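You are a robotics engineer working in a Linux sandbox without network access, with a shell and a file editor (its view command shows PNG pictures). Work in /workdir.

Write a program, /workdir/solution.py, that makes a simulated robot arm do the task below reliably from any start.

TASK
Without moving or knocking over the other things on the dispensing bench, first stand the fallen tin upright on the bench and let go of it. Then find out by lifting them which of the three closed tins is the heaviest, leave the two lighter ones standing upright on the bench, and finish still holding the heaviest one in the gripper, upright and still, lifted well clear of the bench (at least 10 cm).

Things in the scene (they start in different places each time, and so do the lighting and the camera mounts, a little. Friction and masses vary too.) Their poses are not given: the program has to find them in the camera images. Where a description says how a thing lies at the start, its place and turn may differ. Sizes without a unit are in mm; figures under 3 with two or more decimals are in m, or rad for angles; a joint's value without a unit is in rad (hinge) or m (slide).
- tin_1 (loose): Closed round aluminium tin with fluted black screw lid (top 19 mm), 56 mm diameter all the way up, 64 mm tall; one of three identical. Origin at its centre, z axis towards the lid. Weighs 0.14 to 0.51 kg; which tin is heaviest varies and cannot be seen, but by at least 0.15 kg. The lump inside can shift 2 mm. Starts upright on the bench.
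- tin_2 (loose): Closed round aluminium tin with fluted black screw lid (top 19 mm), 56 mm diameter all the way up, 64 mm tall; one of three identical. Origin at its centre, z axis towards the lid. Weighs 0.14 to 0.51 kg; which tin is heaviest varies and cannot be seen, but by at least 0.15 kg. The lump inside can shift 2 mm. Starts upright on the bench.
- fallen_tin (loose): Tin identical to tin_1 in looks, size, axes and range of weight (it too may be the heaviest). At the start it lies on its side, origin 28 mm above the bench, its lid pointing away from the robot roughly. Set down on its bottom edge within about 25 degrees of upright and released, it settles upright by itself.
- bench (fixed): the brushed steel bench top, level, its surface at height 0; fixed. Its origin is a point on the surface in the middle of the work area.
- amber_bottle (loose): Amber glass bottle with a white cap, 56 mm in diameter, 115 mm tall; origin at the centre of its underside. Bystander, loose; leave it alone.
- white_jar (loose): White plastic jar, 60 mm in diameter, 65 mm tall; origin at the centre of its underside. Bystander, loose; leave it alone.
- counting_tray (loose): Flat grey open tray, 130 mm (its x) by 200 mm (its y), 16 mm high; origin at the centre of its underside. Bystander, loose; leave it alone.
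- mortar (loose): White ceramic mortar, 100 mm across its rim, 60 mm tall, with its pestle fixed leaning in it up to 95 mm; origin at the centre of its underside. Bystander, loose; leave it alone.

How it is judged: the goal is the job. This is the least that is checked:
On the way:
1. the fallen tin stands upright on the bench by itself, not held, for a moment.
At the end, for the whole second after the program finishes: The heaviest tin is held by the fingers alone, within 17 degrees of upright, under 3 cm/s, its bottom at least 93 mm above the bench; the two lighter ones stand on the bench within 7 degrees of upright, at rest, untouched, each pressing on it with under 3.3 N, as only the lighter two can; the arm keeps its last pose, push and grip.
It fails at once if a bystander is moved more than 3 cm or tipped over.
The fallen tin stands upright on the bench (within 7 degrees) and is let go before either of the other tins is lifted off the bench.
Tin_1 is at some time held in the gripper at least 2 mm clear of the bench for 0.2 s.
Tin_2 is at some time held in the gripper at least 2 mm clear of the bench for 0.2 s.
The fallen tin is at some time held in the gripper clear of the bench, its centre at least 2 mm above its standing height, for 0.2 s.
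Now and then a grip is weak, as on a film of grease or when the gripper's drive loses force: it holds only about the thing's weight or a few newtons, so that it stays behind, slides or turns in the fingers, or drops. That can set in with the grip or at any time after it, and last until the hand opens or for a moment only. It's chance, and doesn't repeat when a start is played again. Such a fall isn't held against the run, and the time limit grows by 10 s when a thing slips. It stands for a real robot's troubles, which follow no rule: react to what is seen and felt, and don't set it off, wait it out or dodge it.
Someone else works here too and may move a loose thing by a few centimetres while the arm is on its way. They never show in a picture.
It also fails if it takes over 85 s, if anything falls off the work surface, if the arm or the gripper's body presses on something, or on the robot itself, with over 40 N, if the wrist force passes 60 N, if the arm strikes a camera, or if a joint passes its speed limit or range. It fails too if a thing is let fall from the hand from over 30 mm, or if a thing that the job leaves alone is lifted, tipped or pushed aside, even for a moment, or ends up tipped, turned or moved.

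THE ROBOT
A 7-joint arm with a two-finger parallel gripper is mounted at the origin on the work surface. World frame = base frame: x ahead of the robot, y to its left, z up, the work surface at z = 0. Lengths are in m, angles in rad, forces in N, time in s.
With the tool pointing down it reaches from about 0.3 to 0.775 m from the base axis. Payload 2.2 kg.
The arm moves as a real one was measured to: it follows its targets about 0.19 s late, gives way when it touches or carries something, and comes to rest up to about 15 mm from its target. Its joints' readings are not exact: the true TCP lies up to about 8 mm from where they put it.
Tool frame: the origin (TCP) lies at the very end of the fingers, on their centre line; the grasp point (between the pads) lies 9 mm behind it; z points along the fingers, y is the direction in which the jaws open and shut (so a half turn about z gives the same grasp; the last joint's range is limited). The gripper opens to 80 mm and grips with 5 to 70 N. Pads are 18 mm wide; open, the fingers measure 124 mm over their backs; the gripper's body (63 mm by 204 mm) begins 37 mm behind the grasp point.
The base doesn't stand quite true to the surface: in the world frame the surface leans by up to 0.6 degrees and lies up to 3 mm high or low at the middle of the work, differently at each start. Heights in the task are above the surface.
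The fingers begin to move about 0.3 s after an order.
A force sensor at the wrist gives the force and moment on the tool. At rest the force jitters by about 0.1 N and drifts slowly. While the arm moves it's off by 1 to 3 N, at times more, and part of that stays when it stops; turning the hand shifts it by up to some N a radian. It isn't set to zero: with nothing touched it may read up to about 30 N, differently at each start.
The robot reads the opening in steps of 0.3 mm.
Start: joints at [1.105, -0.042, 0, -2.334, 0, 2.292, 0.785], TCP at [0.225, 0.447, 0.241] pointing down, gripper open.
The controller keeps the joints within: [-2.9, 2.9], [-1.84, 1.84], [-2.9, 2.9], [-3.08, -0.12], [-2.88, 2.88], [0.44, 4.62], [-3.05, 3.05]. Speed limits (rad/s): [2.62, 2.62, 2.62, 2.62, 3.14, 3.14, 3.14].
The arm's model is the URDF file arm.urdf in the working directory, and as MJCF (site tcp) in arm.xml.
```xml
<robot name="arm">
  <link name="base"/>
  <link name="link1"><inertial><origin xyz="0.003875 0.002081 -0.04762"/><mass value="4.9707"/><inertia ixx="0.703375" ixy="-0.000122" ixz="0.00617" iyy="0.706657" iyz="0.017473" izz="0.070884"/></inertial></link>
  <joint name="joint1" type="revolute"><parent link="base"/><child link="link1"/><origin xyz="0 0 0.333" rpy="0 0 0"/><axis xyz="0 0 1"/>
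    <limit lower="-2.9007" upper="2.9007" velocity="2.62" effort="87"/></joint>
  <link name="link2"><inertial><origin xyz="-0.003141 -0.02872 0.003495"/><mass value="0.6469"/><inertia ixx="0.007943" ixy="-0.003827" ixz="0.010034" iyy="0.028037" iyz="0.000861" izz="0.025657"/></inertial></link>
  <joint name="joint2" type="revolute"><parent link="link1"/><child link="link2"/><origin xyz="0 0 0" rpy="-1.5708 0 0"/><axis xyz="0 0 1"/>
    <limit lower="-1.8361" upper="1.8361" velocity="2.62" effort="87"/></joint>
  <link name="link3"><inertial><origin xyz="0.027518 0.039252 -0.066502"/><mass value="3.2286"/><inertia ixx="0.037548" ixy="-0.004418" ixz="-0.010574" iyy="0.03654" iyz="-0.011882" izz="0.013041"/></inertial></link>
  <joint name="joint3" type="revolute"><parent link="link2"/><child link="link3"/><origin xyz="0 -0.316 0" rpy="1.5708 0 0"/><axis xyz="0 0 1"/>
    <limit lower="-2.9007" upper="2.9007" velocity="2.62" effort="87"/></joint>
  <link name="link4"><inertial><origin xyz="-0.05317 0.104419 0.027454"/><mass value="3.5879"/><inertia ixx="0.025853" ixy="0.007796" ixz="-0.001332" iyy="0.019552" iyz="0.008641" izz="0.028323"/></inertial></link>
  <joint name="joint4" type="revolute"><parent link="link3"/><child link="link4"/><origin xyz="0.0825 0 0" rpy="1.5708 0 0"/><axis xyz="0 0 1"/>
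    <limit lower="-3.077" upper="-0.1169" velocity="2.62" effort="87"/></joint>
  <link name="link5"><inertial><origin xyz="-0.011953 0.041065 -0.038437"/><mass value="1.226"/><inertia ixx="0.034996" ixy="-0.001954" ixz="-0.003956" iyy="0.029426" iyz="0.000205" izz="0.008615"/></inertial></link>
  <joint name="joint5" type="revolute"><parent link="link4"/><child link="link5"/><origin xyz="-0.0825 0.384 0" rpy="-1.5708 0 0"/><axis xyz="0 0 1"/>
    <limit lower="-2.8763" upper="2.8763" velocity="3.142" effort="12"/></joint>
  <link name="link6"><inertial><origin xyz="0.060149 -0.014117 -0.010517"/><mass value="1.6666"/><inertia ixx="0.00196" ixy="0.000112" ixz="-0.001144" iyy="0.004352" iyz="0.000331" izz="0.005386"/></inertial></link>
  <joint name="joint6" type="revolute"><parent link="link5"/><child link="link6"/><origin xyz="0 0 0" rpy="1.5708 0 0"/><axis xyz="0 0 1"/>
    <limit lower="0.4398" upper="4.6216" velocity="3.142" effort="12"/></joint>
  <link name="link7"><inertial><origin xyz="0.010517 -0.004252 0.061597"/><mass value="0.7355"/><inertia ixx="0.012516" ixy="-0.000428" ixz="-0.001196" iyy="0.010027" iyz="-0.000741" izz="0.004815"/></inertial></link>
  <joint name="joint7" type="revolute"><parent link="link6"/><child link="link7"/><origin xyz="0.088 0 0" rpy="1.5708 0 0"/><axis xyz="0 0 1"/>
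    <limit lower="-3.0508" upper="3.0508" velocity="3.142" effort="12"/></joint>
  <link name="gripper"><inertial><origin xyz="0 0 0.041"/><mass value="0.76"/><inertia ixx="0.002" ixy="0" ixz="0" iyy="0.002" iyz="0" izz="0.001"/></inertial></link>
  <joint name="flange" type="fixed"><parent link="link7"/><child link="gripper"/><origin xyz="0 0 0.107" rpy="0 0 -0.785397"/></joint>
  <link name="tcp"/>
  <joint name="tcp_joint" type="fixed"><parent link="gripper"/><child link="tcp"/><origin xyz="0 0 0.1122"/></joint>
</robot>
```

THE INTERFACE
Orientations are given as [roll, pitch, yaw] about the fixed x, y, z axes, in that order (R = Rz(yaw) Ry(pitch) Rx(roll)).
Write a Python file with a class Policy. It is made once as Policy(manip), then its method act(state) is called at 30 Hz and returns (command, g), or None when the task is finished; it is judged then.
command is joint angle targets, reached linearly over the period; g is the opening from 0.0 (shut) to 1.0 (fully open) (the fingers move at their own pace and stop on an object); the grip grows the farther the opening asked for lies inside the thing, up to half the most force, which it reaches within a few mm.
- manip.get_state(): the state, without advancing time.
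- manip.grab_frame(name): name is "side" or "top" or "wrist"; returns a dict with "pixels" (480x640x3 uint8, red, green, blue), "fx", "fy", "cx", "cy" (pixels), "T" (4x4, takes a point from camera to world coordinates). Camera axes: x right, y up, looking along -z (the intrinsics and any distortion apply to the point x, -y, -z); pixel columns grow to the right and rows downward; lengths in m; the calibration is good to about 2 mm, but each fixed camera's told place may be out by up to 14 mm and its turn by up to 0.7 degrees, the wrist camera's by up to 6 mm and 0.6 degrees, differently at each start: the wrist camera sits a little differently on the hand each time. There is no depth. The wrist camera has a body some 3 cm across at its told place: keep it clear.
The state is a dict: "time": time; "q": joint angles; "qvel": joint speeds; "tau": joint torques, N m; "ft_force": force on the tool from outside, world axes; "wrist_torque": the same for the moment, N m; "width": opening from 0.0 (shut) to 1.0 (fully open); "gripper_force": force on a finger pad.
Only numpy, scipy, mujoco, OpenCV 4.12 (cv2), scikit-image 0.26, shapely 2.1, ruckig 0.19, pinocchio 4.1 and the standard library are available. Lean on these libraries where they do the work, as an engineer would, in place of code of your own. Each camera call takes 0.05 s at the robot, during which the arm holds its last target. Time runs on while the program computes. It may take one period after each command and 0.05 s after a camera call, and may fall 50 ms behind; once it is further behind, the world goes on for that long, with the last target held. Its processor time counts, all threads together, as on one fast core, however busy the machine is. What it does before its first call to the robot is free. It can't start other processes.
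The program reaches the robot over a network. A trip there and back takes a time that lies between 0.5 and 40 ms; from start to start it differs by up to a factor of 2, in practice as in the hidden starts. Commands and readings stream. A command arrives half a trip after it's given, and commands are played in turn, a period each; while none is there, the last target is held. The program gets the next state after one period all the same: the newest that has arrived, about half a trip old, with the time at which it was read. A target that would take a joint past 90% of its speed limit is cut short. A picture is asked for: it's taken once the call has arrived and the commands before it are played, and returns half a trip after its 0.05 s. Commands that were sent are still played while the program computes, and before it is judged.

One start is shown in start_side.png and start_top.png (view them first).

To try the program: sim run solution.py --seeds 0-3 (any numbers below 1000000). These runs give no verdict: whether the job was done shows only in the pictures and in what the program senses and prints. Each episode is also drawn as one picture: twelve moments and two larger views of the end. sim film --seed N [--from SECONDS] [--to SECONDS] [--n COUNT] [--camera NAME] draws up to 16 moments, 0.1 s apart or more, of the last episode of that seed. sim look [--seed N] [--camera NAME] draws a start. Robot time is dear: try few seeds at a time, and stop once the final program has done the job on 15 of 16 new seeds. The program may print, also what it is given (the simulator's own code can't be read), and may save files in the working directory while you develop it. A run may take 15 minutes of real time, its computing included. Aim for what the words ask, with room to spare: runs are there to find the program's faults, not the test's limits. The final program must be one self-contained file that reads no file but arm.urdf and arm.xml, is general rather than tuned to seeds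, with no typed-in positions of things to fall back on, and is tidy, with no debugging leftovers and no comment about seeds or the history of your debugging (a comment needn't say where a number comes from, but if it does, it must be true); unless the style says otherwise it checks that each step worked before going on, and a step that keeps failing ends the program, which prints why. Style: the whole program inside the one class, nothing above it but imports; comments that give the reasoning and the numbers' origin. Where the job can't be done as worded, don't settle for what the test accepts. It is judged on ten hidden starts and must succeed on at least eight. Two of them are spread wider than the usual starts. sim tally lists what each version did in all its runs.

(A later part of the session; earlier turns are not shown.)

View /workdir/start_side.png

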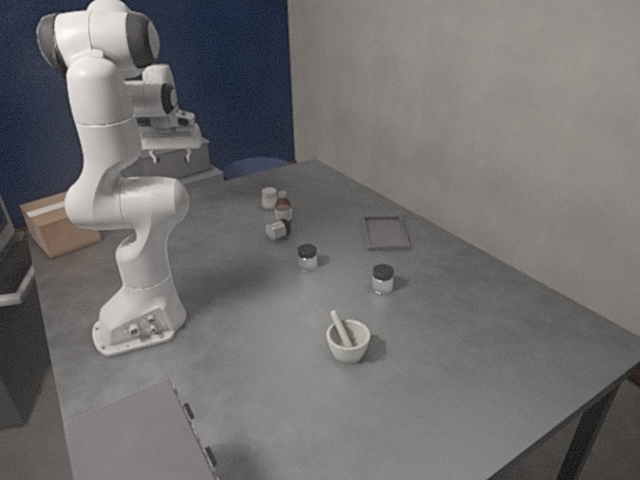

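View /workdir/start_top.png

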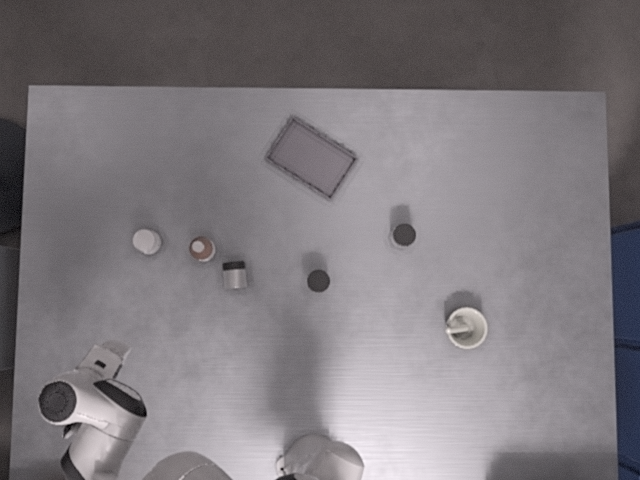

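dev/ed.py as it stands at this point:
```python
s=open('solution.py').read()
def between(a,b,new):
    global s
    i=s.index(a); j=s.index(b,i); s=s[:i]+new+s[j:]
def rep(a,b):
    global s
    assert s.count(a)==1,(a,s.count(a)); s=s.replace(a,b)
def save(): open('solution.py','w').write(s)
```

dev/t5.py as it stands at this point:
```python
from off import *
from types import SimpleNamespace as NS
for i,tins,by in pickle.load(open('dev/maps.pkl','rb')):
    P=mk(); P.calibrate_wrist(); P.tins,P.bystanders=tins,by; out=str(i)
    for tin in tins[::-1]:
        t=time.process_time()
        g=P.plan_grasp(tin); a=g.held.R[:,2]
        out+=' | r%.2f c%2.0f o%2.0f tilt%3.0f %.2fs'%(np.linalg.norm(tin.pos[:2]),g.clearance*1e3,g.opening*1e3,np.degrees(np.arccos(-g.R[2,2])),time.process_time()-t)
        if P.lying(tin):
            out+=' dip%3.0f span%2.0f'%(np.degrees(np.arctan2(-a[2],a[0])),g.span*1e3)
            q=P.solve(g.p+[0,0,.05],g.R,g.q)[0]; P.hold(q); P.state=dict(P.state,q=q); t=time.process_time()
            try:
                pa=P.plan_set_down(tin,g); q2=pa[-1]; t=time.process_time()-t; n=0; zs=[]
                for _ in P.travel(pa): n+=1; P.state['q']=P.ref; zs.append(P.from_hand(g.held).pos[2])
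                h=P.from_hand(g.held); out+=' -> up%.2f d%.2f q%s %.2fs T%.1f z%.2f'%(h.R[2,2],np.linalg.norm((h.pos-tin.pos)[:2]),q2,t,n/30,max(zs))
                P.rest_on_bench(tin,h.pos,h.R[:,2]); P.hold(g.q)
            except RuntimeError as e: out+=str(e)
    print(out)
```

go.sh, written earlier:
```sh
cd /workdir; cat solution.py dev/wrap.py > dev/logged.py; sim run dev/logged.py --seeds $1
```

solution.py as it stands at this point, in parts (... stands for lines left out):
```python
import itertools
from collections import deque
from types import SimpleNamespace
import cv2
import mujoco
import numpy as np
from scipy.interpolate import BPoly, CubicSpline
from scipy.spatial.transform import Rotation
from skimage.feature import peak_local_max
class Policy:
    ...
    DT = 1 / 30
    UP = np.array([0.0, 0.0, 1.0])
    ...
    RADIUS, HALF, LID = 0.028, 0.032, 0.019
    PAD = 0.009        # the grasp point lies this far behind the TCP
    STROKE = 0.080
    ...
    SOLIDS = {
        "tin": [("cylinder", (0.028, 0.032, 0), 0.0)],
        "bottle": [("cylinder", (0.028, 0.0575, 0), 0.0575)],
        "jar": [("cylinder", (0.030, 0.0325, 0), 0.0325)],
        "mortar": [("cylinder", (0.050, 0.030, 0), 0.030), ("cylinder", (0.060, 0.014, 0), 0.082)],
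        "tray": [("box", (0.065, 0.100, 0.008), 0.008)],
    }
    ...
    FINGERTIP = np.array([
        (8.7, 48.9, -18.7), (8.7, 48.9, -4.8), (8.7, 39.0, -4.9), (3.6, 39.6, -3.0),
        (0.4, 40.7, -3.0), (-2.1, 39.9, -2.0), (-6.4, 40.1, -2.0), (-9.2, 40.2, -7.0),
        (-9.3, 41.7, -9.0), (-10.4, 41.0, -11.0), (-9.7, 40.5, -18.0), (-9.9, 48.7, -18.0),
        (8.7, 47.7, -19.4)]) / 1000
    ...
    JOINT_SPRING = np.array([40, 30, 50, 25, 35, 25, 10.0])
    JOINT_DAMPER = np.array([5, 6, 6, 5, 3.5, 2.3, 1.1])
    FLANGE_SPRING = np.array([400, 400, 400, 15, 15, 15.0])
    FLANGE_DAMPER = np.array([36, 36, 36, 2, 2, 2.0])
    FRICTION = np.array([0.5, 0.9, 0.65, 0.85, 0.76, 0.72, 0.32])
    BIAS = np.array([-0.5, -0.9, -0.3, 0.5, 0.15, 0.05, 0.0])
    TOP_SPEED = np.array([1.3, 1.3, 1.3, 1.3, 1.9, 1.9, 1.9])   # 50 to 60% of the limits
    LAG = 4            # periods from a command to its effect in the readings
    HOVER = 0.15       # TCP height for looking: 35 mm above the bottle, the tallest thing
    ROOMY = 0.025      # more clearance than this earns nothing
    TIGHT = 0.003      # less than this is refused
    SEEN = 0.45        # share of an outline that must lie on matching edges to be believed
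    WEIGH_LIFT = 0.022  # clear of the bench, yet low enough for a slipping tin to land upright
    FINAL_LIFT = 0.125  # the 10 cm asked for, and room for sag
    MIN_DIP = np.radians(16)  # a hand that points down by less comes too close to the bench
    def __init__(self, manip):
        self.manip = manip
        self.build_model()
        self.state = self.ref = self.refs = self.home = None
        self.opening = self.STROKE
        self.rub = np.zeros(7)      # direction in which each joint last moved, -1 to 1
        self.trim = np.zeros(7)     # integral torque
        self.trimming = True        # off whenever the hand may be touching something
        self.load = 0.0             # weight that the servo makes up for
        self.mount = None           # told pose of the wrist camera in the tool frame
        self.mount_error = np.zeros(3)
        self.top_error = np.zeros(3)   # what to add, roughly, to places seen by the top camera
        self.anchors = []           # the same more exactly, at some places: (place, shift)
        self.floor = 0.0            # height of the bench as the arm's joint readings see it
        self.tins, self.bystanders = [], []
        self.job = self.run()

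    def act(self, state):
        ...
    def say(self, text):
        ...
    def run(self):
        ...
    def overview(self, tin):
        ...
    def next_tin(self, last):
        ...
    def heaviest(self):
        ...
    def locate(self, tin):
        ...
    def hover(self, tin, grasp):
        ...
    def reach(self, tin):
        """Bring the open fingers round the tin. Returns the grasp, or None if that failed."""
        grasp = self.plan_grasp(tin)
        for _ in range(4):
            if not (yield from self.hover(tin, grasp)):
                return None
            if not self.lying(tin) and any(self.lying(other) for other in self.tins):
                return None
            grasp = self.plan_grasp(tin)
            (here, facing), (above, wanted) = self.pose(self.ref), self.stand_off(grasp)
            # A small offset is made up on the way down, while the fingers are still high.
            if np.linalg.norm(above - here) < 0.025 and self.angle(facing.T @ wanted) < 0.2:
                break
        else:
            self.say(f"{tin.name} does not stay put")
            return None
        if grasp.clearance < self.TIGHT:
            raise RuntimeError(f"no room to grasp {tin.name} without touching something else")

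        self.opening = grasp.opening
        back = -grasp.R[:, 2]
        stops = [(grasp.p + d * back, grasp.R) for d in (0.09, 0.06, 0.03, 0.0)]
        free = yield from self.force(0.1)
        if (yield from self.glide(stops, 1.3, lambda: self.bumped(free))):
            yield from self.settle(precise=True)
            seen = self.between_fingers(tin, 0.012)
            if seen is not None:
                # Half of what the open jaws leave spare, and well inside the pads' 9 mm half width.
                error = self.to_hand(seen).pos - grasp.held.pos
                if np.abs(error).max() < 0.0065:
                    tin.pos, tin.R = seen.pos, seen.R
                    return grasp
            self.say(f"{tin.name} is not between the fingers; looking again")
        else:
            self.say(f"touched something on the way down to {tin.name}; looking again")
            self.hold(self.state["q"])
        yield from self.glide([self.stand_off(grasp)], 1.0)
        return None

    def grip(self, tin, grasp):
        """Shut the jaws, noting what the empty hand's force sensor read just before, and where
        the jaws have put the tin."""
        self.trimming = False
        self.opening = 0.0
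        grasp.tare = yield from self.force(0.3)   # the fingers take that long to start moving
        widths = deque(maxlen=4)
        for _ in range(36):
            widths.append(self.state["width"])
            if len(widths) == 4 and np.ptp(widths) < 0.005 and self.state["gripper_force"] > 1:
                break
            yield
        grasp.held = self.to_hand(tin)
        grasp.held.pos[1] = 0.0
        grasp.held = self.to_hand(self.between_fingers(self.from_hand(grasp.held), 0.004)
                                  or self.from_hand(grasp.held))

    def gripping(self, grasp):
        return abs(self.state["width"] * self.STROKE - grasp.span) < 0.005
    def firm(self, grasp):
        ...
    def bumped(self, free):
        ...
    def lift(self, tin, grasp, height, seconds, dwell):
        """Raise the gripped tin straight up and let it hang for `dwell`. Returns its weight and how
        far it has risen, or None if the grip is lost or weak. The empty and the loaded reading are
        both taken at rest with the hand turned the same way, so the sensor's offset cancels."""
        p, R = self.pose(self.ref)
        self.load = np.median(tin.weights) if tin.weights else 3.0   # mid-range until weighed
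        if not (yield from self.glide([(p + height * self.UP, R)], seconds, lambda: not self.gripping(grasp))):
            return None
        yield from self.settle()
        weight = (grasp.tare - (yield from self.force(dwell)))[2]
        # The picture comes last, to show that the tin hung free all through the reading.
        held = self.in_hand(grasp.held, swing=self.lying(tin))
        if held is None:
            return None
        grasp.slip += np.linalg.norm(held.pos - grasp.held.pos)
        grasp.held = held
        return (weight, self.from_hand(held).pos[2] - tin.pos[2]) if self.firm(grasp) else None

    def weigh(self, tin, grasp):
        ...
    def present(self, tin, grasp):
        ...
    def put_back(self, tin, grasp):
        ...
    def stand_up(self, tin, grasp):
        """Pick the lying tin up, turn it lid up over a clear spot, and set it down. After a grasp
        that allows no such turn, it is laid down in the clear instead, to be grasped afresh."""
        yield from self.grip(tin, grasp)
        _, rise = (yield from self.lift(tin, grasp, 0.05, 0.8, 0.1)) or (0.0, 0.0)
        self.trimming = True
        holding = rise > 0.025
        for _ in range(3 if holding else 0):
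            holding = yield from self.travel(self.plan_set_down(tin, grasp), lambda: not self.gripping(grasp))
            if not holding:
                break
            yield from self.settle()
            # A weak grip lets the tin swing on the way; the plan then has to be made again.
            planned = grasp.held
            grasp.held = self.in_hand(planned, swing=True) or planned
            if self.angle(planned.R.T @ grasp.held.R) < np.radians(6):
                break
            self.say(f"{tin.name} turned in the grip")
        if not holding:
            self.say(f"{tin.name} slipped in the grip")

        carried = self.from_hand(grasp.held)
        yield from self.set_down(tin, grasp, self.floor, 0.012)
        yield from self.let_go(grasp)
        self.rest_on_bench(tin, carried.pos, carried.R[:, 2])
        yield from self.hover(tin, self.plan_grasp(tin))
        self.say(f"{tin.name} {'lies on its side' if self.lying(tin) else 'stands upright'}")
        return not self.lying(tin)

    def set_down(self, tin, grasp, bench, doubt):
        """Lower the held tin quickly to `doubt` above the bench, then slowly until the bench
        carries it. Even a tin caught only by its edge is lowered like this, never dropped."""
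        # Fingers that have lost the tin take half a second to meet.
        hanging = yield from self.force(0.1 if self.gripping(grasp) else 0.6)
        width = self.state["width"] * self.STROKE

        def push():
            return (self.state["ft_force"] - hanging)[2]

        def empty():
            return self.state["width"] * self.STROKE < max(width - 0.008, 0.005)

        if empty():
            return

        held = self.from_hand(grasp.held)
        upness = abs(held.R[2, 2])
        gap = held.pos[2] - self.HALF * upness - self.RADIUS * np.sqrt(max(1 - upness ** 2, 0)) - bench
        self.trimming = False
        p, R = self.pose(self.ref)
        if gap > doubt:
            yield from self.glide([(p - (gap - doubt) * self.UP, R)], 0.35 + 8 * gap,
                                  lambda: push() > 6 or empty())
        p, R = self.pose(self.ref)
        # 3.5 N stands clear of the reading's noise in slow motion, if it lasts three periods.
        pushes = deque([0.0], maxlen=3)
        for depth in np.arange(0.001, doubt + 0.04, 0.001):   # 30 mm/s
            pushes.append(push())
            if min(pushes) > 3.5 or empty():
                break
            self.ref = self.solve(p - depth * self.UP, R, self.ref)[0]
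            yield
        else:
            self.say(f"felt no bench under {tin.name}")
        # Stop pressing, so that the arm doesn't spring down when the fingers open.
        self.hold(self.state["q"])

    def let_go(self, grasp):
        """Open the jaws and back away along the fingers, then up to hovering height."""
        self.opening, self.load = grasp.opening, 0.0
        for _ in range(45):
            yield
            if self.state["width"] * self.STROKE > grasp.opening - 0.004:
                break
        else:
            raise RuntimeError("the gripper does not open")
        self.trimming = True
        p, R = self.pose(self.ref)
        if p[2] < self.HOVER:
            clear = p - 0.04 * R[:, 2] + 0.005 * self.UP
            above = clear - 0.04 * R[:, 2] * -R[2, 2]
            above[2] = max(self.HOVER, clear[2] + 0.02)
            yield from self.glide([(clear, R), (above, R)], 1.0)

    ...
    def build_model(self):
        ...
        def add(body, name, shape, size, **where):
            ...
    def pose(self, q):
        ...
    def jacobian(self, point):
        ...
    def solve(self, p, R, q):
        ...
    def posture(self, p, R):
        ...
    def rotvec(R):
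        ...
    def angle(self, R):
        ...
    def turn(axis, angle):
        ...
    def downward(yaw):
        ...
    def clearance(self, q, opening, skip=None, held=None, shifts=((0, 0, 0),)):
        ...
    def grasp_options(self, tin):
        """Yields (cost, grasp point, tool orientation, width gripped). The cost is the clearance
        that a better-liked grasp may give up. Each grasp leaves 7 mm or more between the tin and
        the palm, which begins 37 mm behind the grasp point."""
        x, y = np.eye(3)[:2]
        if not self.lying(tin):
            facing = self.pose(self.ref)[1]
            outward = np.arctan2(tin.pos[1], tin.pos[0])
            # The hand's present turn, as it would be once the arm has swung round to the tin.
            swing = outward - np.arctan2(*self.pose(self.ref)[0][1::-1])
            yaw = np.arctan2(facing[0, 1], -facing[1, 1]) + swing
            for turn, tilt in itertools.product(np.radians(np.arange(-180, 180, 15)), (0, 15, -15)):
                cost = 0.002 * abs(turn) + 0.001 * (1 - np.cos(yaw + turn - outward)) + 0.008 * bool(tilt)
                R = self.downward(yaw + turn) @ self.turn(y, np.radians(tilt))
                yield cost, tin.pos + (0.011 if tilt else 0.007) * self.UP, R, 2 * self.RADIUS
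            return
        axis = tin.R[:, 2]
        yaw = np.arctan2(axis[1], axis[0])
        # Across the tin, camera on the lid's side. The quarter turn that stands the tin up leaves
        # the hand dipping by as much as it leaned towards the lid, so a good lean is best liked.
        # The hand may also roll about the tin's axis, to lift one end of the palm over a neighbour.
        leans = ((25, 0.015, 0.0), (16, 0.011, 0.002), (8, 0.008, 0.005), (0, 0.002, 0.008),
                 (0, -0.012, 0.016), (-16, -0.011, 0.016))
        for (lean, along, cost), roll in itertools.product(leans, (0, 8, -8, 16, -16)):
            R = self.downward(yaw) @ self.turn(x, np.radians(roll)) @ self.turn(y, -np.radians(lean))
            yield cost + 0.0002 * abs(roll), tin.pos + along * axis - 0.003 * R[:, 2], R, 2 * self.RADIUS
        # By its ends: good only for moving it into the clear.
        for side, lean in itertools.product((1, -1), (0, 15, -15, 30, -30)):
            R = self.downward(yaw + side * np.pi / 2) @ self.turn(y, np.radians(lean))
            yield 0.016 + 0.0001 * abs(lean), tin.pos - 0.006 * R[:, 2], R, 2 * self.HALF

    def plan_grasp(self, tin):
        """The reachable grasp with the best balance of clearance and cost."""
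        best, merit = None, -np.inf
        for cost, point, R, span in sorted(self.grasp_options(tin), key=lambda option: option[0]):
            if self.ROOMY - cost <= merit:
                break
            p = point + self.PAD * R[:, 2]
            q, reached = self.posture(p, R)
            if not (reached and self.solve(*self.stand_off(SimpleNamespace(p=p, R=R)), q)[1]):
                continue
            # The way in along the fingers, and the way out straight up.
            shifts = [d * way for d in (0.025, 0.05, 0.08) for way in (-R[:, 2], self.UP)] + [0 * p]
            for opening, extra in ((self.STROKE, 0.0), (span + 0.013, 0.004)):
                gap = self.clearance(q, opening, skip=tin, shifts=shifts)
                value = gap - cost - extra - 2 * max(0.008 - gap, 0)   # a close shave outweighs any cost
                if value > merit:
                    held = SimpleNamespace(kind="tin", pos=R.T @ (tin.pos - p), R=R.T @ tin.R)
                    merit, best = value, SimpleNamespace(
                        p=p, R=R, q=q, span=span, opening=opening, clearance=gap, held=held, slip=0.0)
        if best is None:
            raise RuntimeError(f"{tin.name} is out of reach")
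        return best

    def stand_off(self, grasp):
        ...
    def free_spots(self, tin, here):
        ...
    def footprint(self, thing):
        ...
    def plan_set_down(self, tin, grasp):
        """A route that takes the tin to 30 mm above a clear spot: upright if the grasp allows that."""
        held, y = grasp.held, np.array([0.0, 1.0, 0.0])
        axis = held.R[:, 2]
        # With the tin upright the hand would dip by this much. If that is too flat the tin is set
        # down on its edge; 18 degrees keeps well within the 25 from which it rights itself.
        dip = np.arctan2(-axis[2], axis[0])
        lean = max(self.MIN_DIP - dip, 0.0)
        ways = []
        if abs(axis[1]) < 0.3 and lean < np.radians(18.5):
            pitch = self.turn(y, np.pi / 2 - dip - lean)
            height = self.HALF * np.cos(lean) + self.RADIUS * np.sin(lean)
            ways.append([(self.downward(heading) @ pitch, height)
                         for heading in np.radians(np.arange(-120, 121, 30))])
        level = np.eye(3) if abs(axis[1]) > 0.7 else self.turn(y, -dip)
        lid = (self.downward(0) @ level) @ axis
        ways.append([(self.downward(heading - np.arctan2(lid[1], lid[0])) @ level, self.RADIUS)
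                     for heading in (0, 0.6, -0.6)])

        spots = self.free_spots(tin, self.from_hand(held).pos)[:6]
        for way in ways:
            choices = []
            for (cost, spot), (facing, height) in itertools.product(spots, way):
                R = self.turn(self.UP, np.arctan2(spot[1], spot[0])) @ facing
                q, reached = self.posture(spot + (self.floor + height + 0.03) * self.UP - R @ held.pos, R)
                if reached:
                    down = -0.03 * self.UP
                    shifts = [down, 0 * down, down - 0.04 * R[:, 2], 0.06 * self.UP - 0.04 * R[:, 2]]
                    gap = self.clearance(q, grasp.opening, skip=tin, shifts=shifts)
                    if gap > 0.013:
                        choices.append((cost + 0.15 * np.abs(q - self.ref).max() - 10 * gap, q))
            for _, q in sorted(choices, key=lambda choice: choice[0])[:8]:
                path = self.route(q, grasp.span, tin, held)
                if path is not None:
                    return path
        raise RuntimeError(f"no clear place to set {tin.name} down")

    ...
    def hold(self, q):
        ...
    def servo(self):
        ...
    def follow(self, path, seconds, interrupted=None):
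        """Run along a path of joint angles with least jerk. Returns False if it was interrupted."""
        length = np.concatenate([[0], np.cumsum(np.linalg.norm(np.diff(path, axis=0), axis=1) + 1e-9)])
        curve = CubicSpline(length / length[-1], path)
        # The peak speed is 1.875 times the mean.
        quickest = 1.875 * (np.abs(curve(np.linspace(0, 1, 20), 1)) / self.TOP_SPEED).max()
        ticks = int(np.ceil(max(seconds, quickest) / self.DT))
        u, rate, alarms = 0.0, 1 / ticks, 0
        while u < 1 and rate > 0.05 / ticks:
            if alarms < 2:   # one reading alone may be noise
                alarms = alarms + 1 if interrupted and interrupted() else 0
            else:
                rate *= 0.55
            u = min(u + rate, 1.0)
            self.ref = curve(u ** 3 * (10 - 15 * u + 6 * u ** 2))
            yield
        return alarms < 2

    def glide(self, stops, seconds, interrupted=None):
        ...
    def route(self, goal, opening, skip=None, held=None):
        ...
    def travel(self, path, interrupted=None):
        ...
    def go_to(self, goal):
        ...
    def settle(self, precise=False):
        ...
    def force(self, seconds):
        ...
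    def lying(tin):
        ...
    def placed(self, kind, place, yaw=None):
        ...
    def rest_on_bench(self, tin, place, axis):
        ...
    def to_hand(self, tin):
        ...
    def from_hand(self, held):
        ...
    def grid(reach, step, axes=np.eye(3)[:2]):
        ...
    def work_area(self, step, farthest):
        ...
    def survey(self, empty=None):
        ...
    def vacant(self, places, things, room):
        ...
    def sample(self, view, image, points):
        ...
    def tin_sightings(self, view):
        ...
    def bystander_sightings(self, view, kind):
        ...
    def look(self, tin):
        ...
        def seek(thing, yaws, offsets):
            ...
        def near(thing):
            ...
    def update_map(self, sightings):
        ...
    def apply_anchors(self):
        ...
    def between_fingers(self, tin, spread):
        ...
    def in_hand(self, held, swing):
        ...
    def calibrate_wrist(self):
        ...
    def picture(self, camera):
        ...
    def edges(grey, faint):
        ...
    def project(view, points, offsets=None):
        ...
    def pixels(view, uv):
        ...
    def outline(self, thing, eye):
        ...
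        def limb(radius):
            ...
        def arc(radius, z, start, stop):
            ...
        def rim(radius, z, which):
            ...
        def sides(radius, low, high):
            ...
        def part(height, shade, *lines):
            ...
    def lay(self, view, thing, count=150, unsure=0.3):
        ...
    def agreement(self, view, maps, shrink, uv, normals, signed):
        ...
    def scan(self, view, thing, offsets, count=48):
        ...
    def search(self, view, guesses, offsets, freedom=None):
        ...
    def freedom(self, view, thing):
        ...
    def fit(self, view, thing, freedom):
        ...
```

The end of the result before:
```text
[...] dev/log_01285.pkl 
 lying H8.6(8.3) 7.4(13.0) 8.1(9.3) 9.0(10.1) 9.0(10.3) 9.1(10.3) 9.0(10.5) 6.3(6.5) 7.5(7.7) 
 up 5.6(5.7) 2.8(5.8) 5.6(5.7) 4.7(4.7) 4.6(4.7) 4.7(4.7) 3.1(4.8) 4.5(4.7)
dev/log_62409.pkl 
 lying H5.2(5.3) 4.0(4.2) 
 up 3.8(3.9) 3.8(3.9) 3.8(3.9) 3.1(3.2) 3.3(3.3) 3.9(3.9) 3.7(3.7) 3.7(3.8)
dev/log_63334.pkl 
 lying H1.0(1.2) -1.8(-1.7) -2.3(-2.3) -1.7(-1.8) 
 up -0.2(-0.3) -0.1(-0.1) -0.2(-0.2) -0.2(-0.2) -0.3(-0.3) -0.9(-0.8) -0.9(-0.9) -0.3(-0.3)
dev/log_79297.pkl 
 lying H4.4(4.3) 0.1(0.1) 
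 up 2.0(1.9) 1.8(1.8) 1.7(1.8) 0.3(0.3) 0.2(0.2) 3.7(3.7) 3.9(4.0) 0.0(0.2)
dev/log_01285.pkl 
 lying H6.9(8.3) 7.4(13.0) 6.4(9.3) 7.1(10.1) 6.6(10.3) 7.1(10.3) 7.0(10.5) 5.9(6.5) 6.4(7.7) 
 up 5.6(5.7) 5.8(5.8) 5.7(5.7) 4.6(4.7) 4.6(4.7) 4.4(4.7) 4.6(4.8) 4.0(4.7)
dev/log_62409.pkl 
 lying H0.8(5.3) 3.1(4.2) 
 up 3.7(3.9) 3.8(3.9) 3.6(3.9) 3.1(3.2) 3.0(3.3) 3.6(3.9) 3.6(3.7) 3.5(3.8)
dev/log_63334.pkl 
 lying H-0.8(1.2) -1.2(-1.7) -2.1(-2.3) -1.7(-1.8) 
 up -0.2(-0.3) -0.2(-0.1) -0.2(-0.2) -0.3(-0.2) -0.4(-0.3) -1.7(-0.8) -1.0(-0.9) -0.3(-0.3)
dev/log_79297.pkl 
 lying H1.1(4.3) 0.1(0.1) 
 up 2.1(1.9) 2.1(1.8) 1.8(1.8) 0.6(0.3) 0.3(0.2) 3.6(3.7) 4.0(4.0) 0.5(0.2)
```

```bash
cd /workdir; cat > dev/ed8.py <<'E'
from ed import *
rep('''        # The peak speed is 1.875 times the mean.
        quickest = 1.875 * (np.abs(curve(np.linspace(0, 1, 20), 1)) / self.TOP_SPEED).max()
''','''
        def at(u):
            return curve(u ** 3 * (10 - 15 * u + 6 * u ** 2))

        quickest = (np.abs(np.diff(at(np.linspace(0, 1, 51)), axis=0)) * 50 / self.TOP_SPEED).max()
''')
rep('self.ref = curve(u ** 3 * (10 - 15 * u + 6 * u ** 2))','self.ref = at(u)')
rep('''                        choices.append((cost + 0.15 * np.abs(q - self.ref).max() - 10 * gap, q))''',
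'''                        # A much twisted wrist takes long to reach and to undo.
                        twist = np.abs(q - self.ref).max() + abs(q[4])
                        choices.append((cost + 0.12 * twist - 10 * gap, q))''')
rep('self.from_hand(held).pos)[:6]','self.from_hand(held).pos)[:12]')
between('            facing = self.pose(self.ref)[1]\n            outward','                yield cost, tin.pos + (0.011','''            outward = np.arctan2(tin.pos[1], tin.pos[0])
            for turn, tilt in itertools.product(np.radians(np.arange(-180, 180, 15)), (0, 15, -15)):
                cost = 0.0005 * abs(turn) + 0.008 * bool(tilt)
                R = self.downward(outward + turn) @ self.turn(y, np.radians(tilt))
''')
rep('''            # The way in along the fingers''','''            cost += 0.0015 * abs(q[6] - self.ref[6])   # turning the hand takes time
            if self.ROOMY - cost <= merit:
                continue
            # The way in along the fingers''')
between('''            seen = self.between_fingers(tin, 0.012)''','''            self.say(f"{tin.name} is not between''','''            seen = self.between_fingers(tin, 0.012)
            if seen is not None:
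                # Shutting the jaws centres the tin between them; across them it is up to the arm.
                # Up to 4 mm is left be, being well inside the pads' 9 mm half width.
                along = np.cross(grasp.R[:, 1], self.UP)
                error = (seen.pos - self.from_hand(grasp.held).pos) @ along * along
                tin.pos, tin.R = seen.pos, seen.R
                if np.linalg.norm(error) < 0.004:
                    return grasp
                if self.clearance(self.ref, grasp.opening, skip=tin, shifts=[error]) > self.TIGHT:
                    yield from self.glide([(grasp.p + error, grasp.R)], 0.4)
                    yield from self.settle(precise=True)
                    return grasp
''')
between('''        self.trimming = False
        self.opening = 0.0
''','''        grasp.held = self.to_hand(tin)''','''        self.trimming = False
        for attempt in range(2):
            if attempt:
                self.say(f"the grip on {tin.name} is weak; gripping again")
                yield from self.open_jaws(grasp)
            self.opening = 0.0
            grasp.tare = yield from self.force(0.3)   # the fingers take that long to start moving
            widths = deque(maxlen=6)
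            for _ in range(36):
                widths.append(self.state["width"])
                if len(widths) == 6 and np.ptp(widths) < 0.01 and widths[-1] * self.STROKE < grasp.span + 0.005:
                    break
                yield
            if self.firm(grasp) or not self.gripping(grasp):
                break
''')
rep('''        if not (yield from self.glide([(p + height * self.UP, R)], seconds, lambda: not self.gripping(grasp))):
            return None
        yield from self.settle()
''','''        # The lift stops if the grip weakens, and goes on only if the grip is sound again.
        for _ in range(2):
            arrived = yield from self.glide([(p + height * self.UP, R)], seconds, lambda: not self.firm(grasp))
            yield from self.settle()
            if arrived or not self.firm(grasp):
                break
        if not self.gripping(grasp):
            return None
''')
between('    def let_go(self','        self.trimming = True\n        p, R = self.pose(self.ref)\n        if p[2]','''    def open_jaws(self, grasp):
        self.opening, self.load = grasp.opening, 0.0
        for _ in range(60):
            yield
            if self.state["width"] * self.STROKE > grasp.opening - 0.003:
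                return
        raise RuntimeError("the gripper does not open")

    def let_go(self, grasp):
        """Open the jaws and back away along the fingers, then up to hovering height."""
        yield from self.open_jaws(grasp)
''')
rep('''        if swing:
            turns''','''        if swing and abs(held.R[1, 2]) < 0.7:   # held by its ends, it looks the same however it turns
            turns''')
save()
E
PYTHONPATH=dev python dev/ed8.py; python dev/t5.py | cut -d'|' -f1,2 | awk '{print $1,$(NF-1)}' | tr '\n' ' '; bash dev/go.sh 4-9
```

```text
1 T0.8 2 T2.8 3 T3.1 4 T3.1 5 T2.7 6 T2.9 7 T0.7 8 T0.5 9 T2.7 10 T3.2 11 T3.3 12 T2.4 55 T2.9 56 T1.3 57 T3.1 58 T0.8 59 T2.6 60 T3.2 61 T0.6 62 T3.1 63 T2.6 64 T2.7 65 T0.9 66 T2.7 67 T3.0 68 T2.7 69 T3.0 70 T3.0 71 T0.7 72 T2.8 73 T2.4 74 T2.6 75 T2.4 76 T3.3 77 T2.5 78 T0.7 79 T2.9 80 T1.6 81 T0.8 82 T2.4 83 T1.3 84 T0.8 85 T2.5 86 T2.4 87 T2.4 88 T2.4 89 T2.7 90 T2.7 91 T3.1 92 T2.6 93 T3.1 94 T0.6 seed 4: ran (50.82 s, 1.31 s of it while the program computed)
  peaks (forces smoothed over 0.04 s; joint_speed as a share of its limit): {'wrist_N': 8.04, 'joint_speed': 0.61}
  printed:
    log 49330
     17.7 s  tin 3 stands upright
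     22.3 s  tin 3 weighs 4.57 N
     30.5 s  tin 2 weighs 1.76 N
     39.3 s  tin 1 weighs 2.54 N
     47.8 s  tin 3 weighs 4.88 N
     49.5 s  holding the heaviest, tin 3
seed 5: ran (52.33 s, 1.23 s of it while the program computed)
  peaks (forces smoothed over 0.04 s; joint_speed as a share of its limit): {'wrist_N': 9.02, 'joint_speed': 0.61}
  printed:
    log 68537
     16.9 s  tin 3 stands upright
     21.5 s  tin 3 weighs 2.53 N
     29.8 s  tin 1 weighs 1.76 N
     40.1 s  tin 2 weighs 4.32 N
     40.1 s  tin 2 slipped in the grip
     49.3 s  tin 2 weighs 4.18 N
     50.9 s  holding the heaviest, tin 2
seed 6: ran (52.99 s, 1.38 s of it while the program computed)
  peaks (forces smoothed over 0.04 s; joint_speed as a share of its limit): {'wrist_N': 7.28, 'joint_speed': 0.61}
  printed:
    log 20433
     16.8 s  tin 3 lies on its side
     28.1 s  tin 3 stands upright
     33.1 s  tin 3 weighs 2.50 N
     41.3 s  tin 1 weighs 2.10 N
     49.9 s  tin 2 weighs 4.46 N
     51.6 s  holding the heaviest, tin 2
seed 7: ran (42.49 s, 1.38 s of it while the program computed)
  peaks (forces smoothed over 0.04 s; joint_speed as a share of its limit): {'wrist_N': 9.14, 'joint_speed': 0.61}
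  printed:
    log 94890
     17.9 s  tin 3 stands upright
     22.5 s  tin 3 weighs 2.31 N
     30.9 s  tin 2 weighs 1.65 N
     39.4 s  tin 1 weighs 4.60 N
     41.1 s  holding the heaviest, tin 1
seed 8: ran (52.63 s, 1.28 s of it while the program computed)
  peaks (forces smoothed over 0.04 s; joint_speed as a share of its limit): {'wrist_N': 8.33, 'joint_speed': 0.61}
  printed:
    log 41775
     19.5 s  tin 3 stands upright
     23.3 s  tin 3 weighs 4.43 N
     31.9 s  tin 1 weighs 1.81 N
     41.0 s  tin 2 weighs 2.32 N
     49.6 s  tin 3 weighs 4.30 N
     51.3 s  holding the heaviest, tin 3
seed 9: ran (42.66 s, 1.34 s of it while the program computed)
  peaks (forces smoothed over 0.04 s; joint_speed as a share of its limit): {'wrist_N': 7.93, 'joint_speed': 0.6}
  printed:
    log 32824
     18.4 s  tin 3 stands upright
     23.2 s  tin 3 weighs 2.49 N
     31.4 s  tin 1 weighs 1.91 N
     39.6 s  tin 2 weighs 4.79 N
     41.3 s  holding the heaviest, tin 2
seed 4 drawn, picture: /workdir/pics/film_14_4.png
seed 5 drawn, picture: /workdir/pics/film_14_5.png
seed 6 drawn, picture: /workdir/pics/film_14_6.png
seed 7 drawn, picture: /workdir/pics/film_14_7.png
seed 8 drawn, picture: /workdir/pics/film_14_8.png
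seed 9 drawn, picture: /workdir/pics/film_14_9.png
6 run
```

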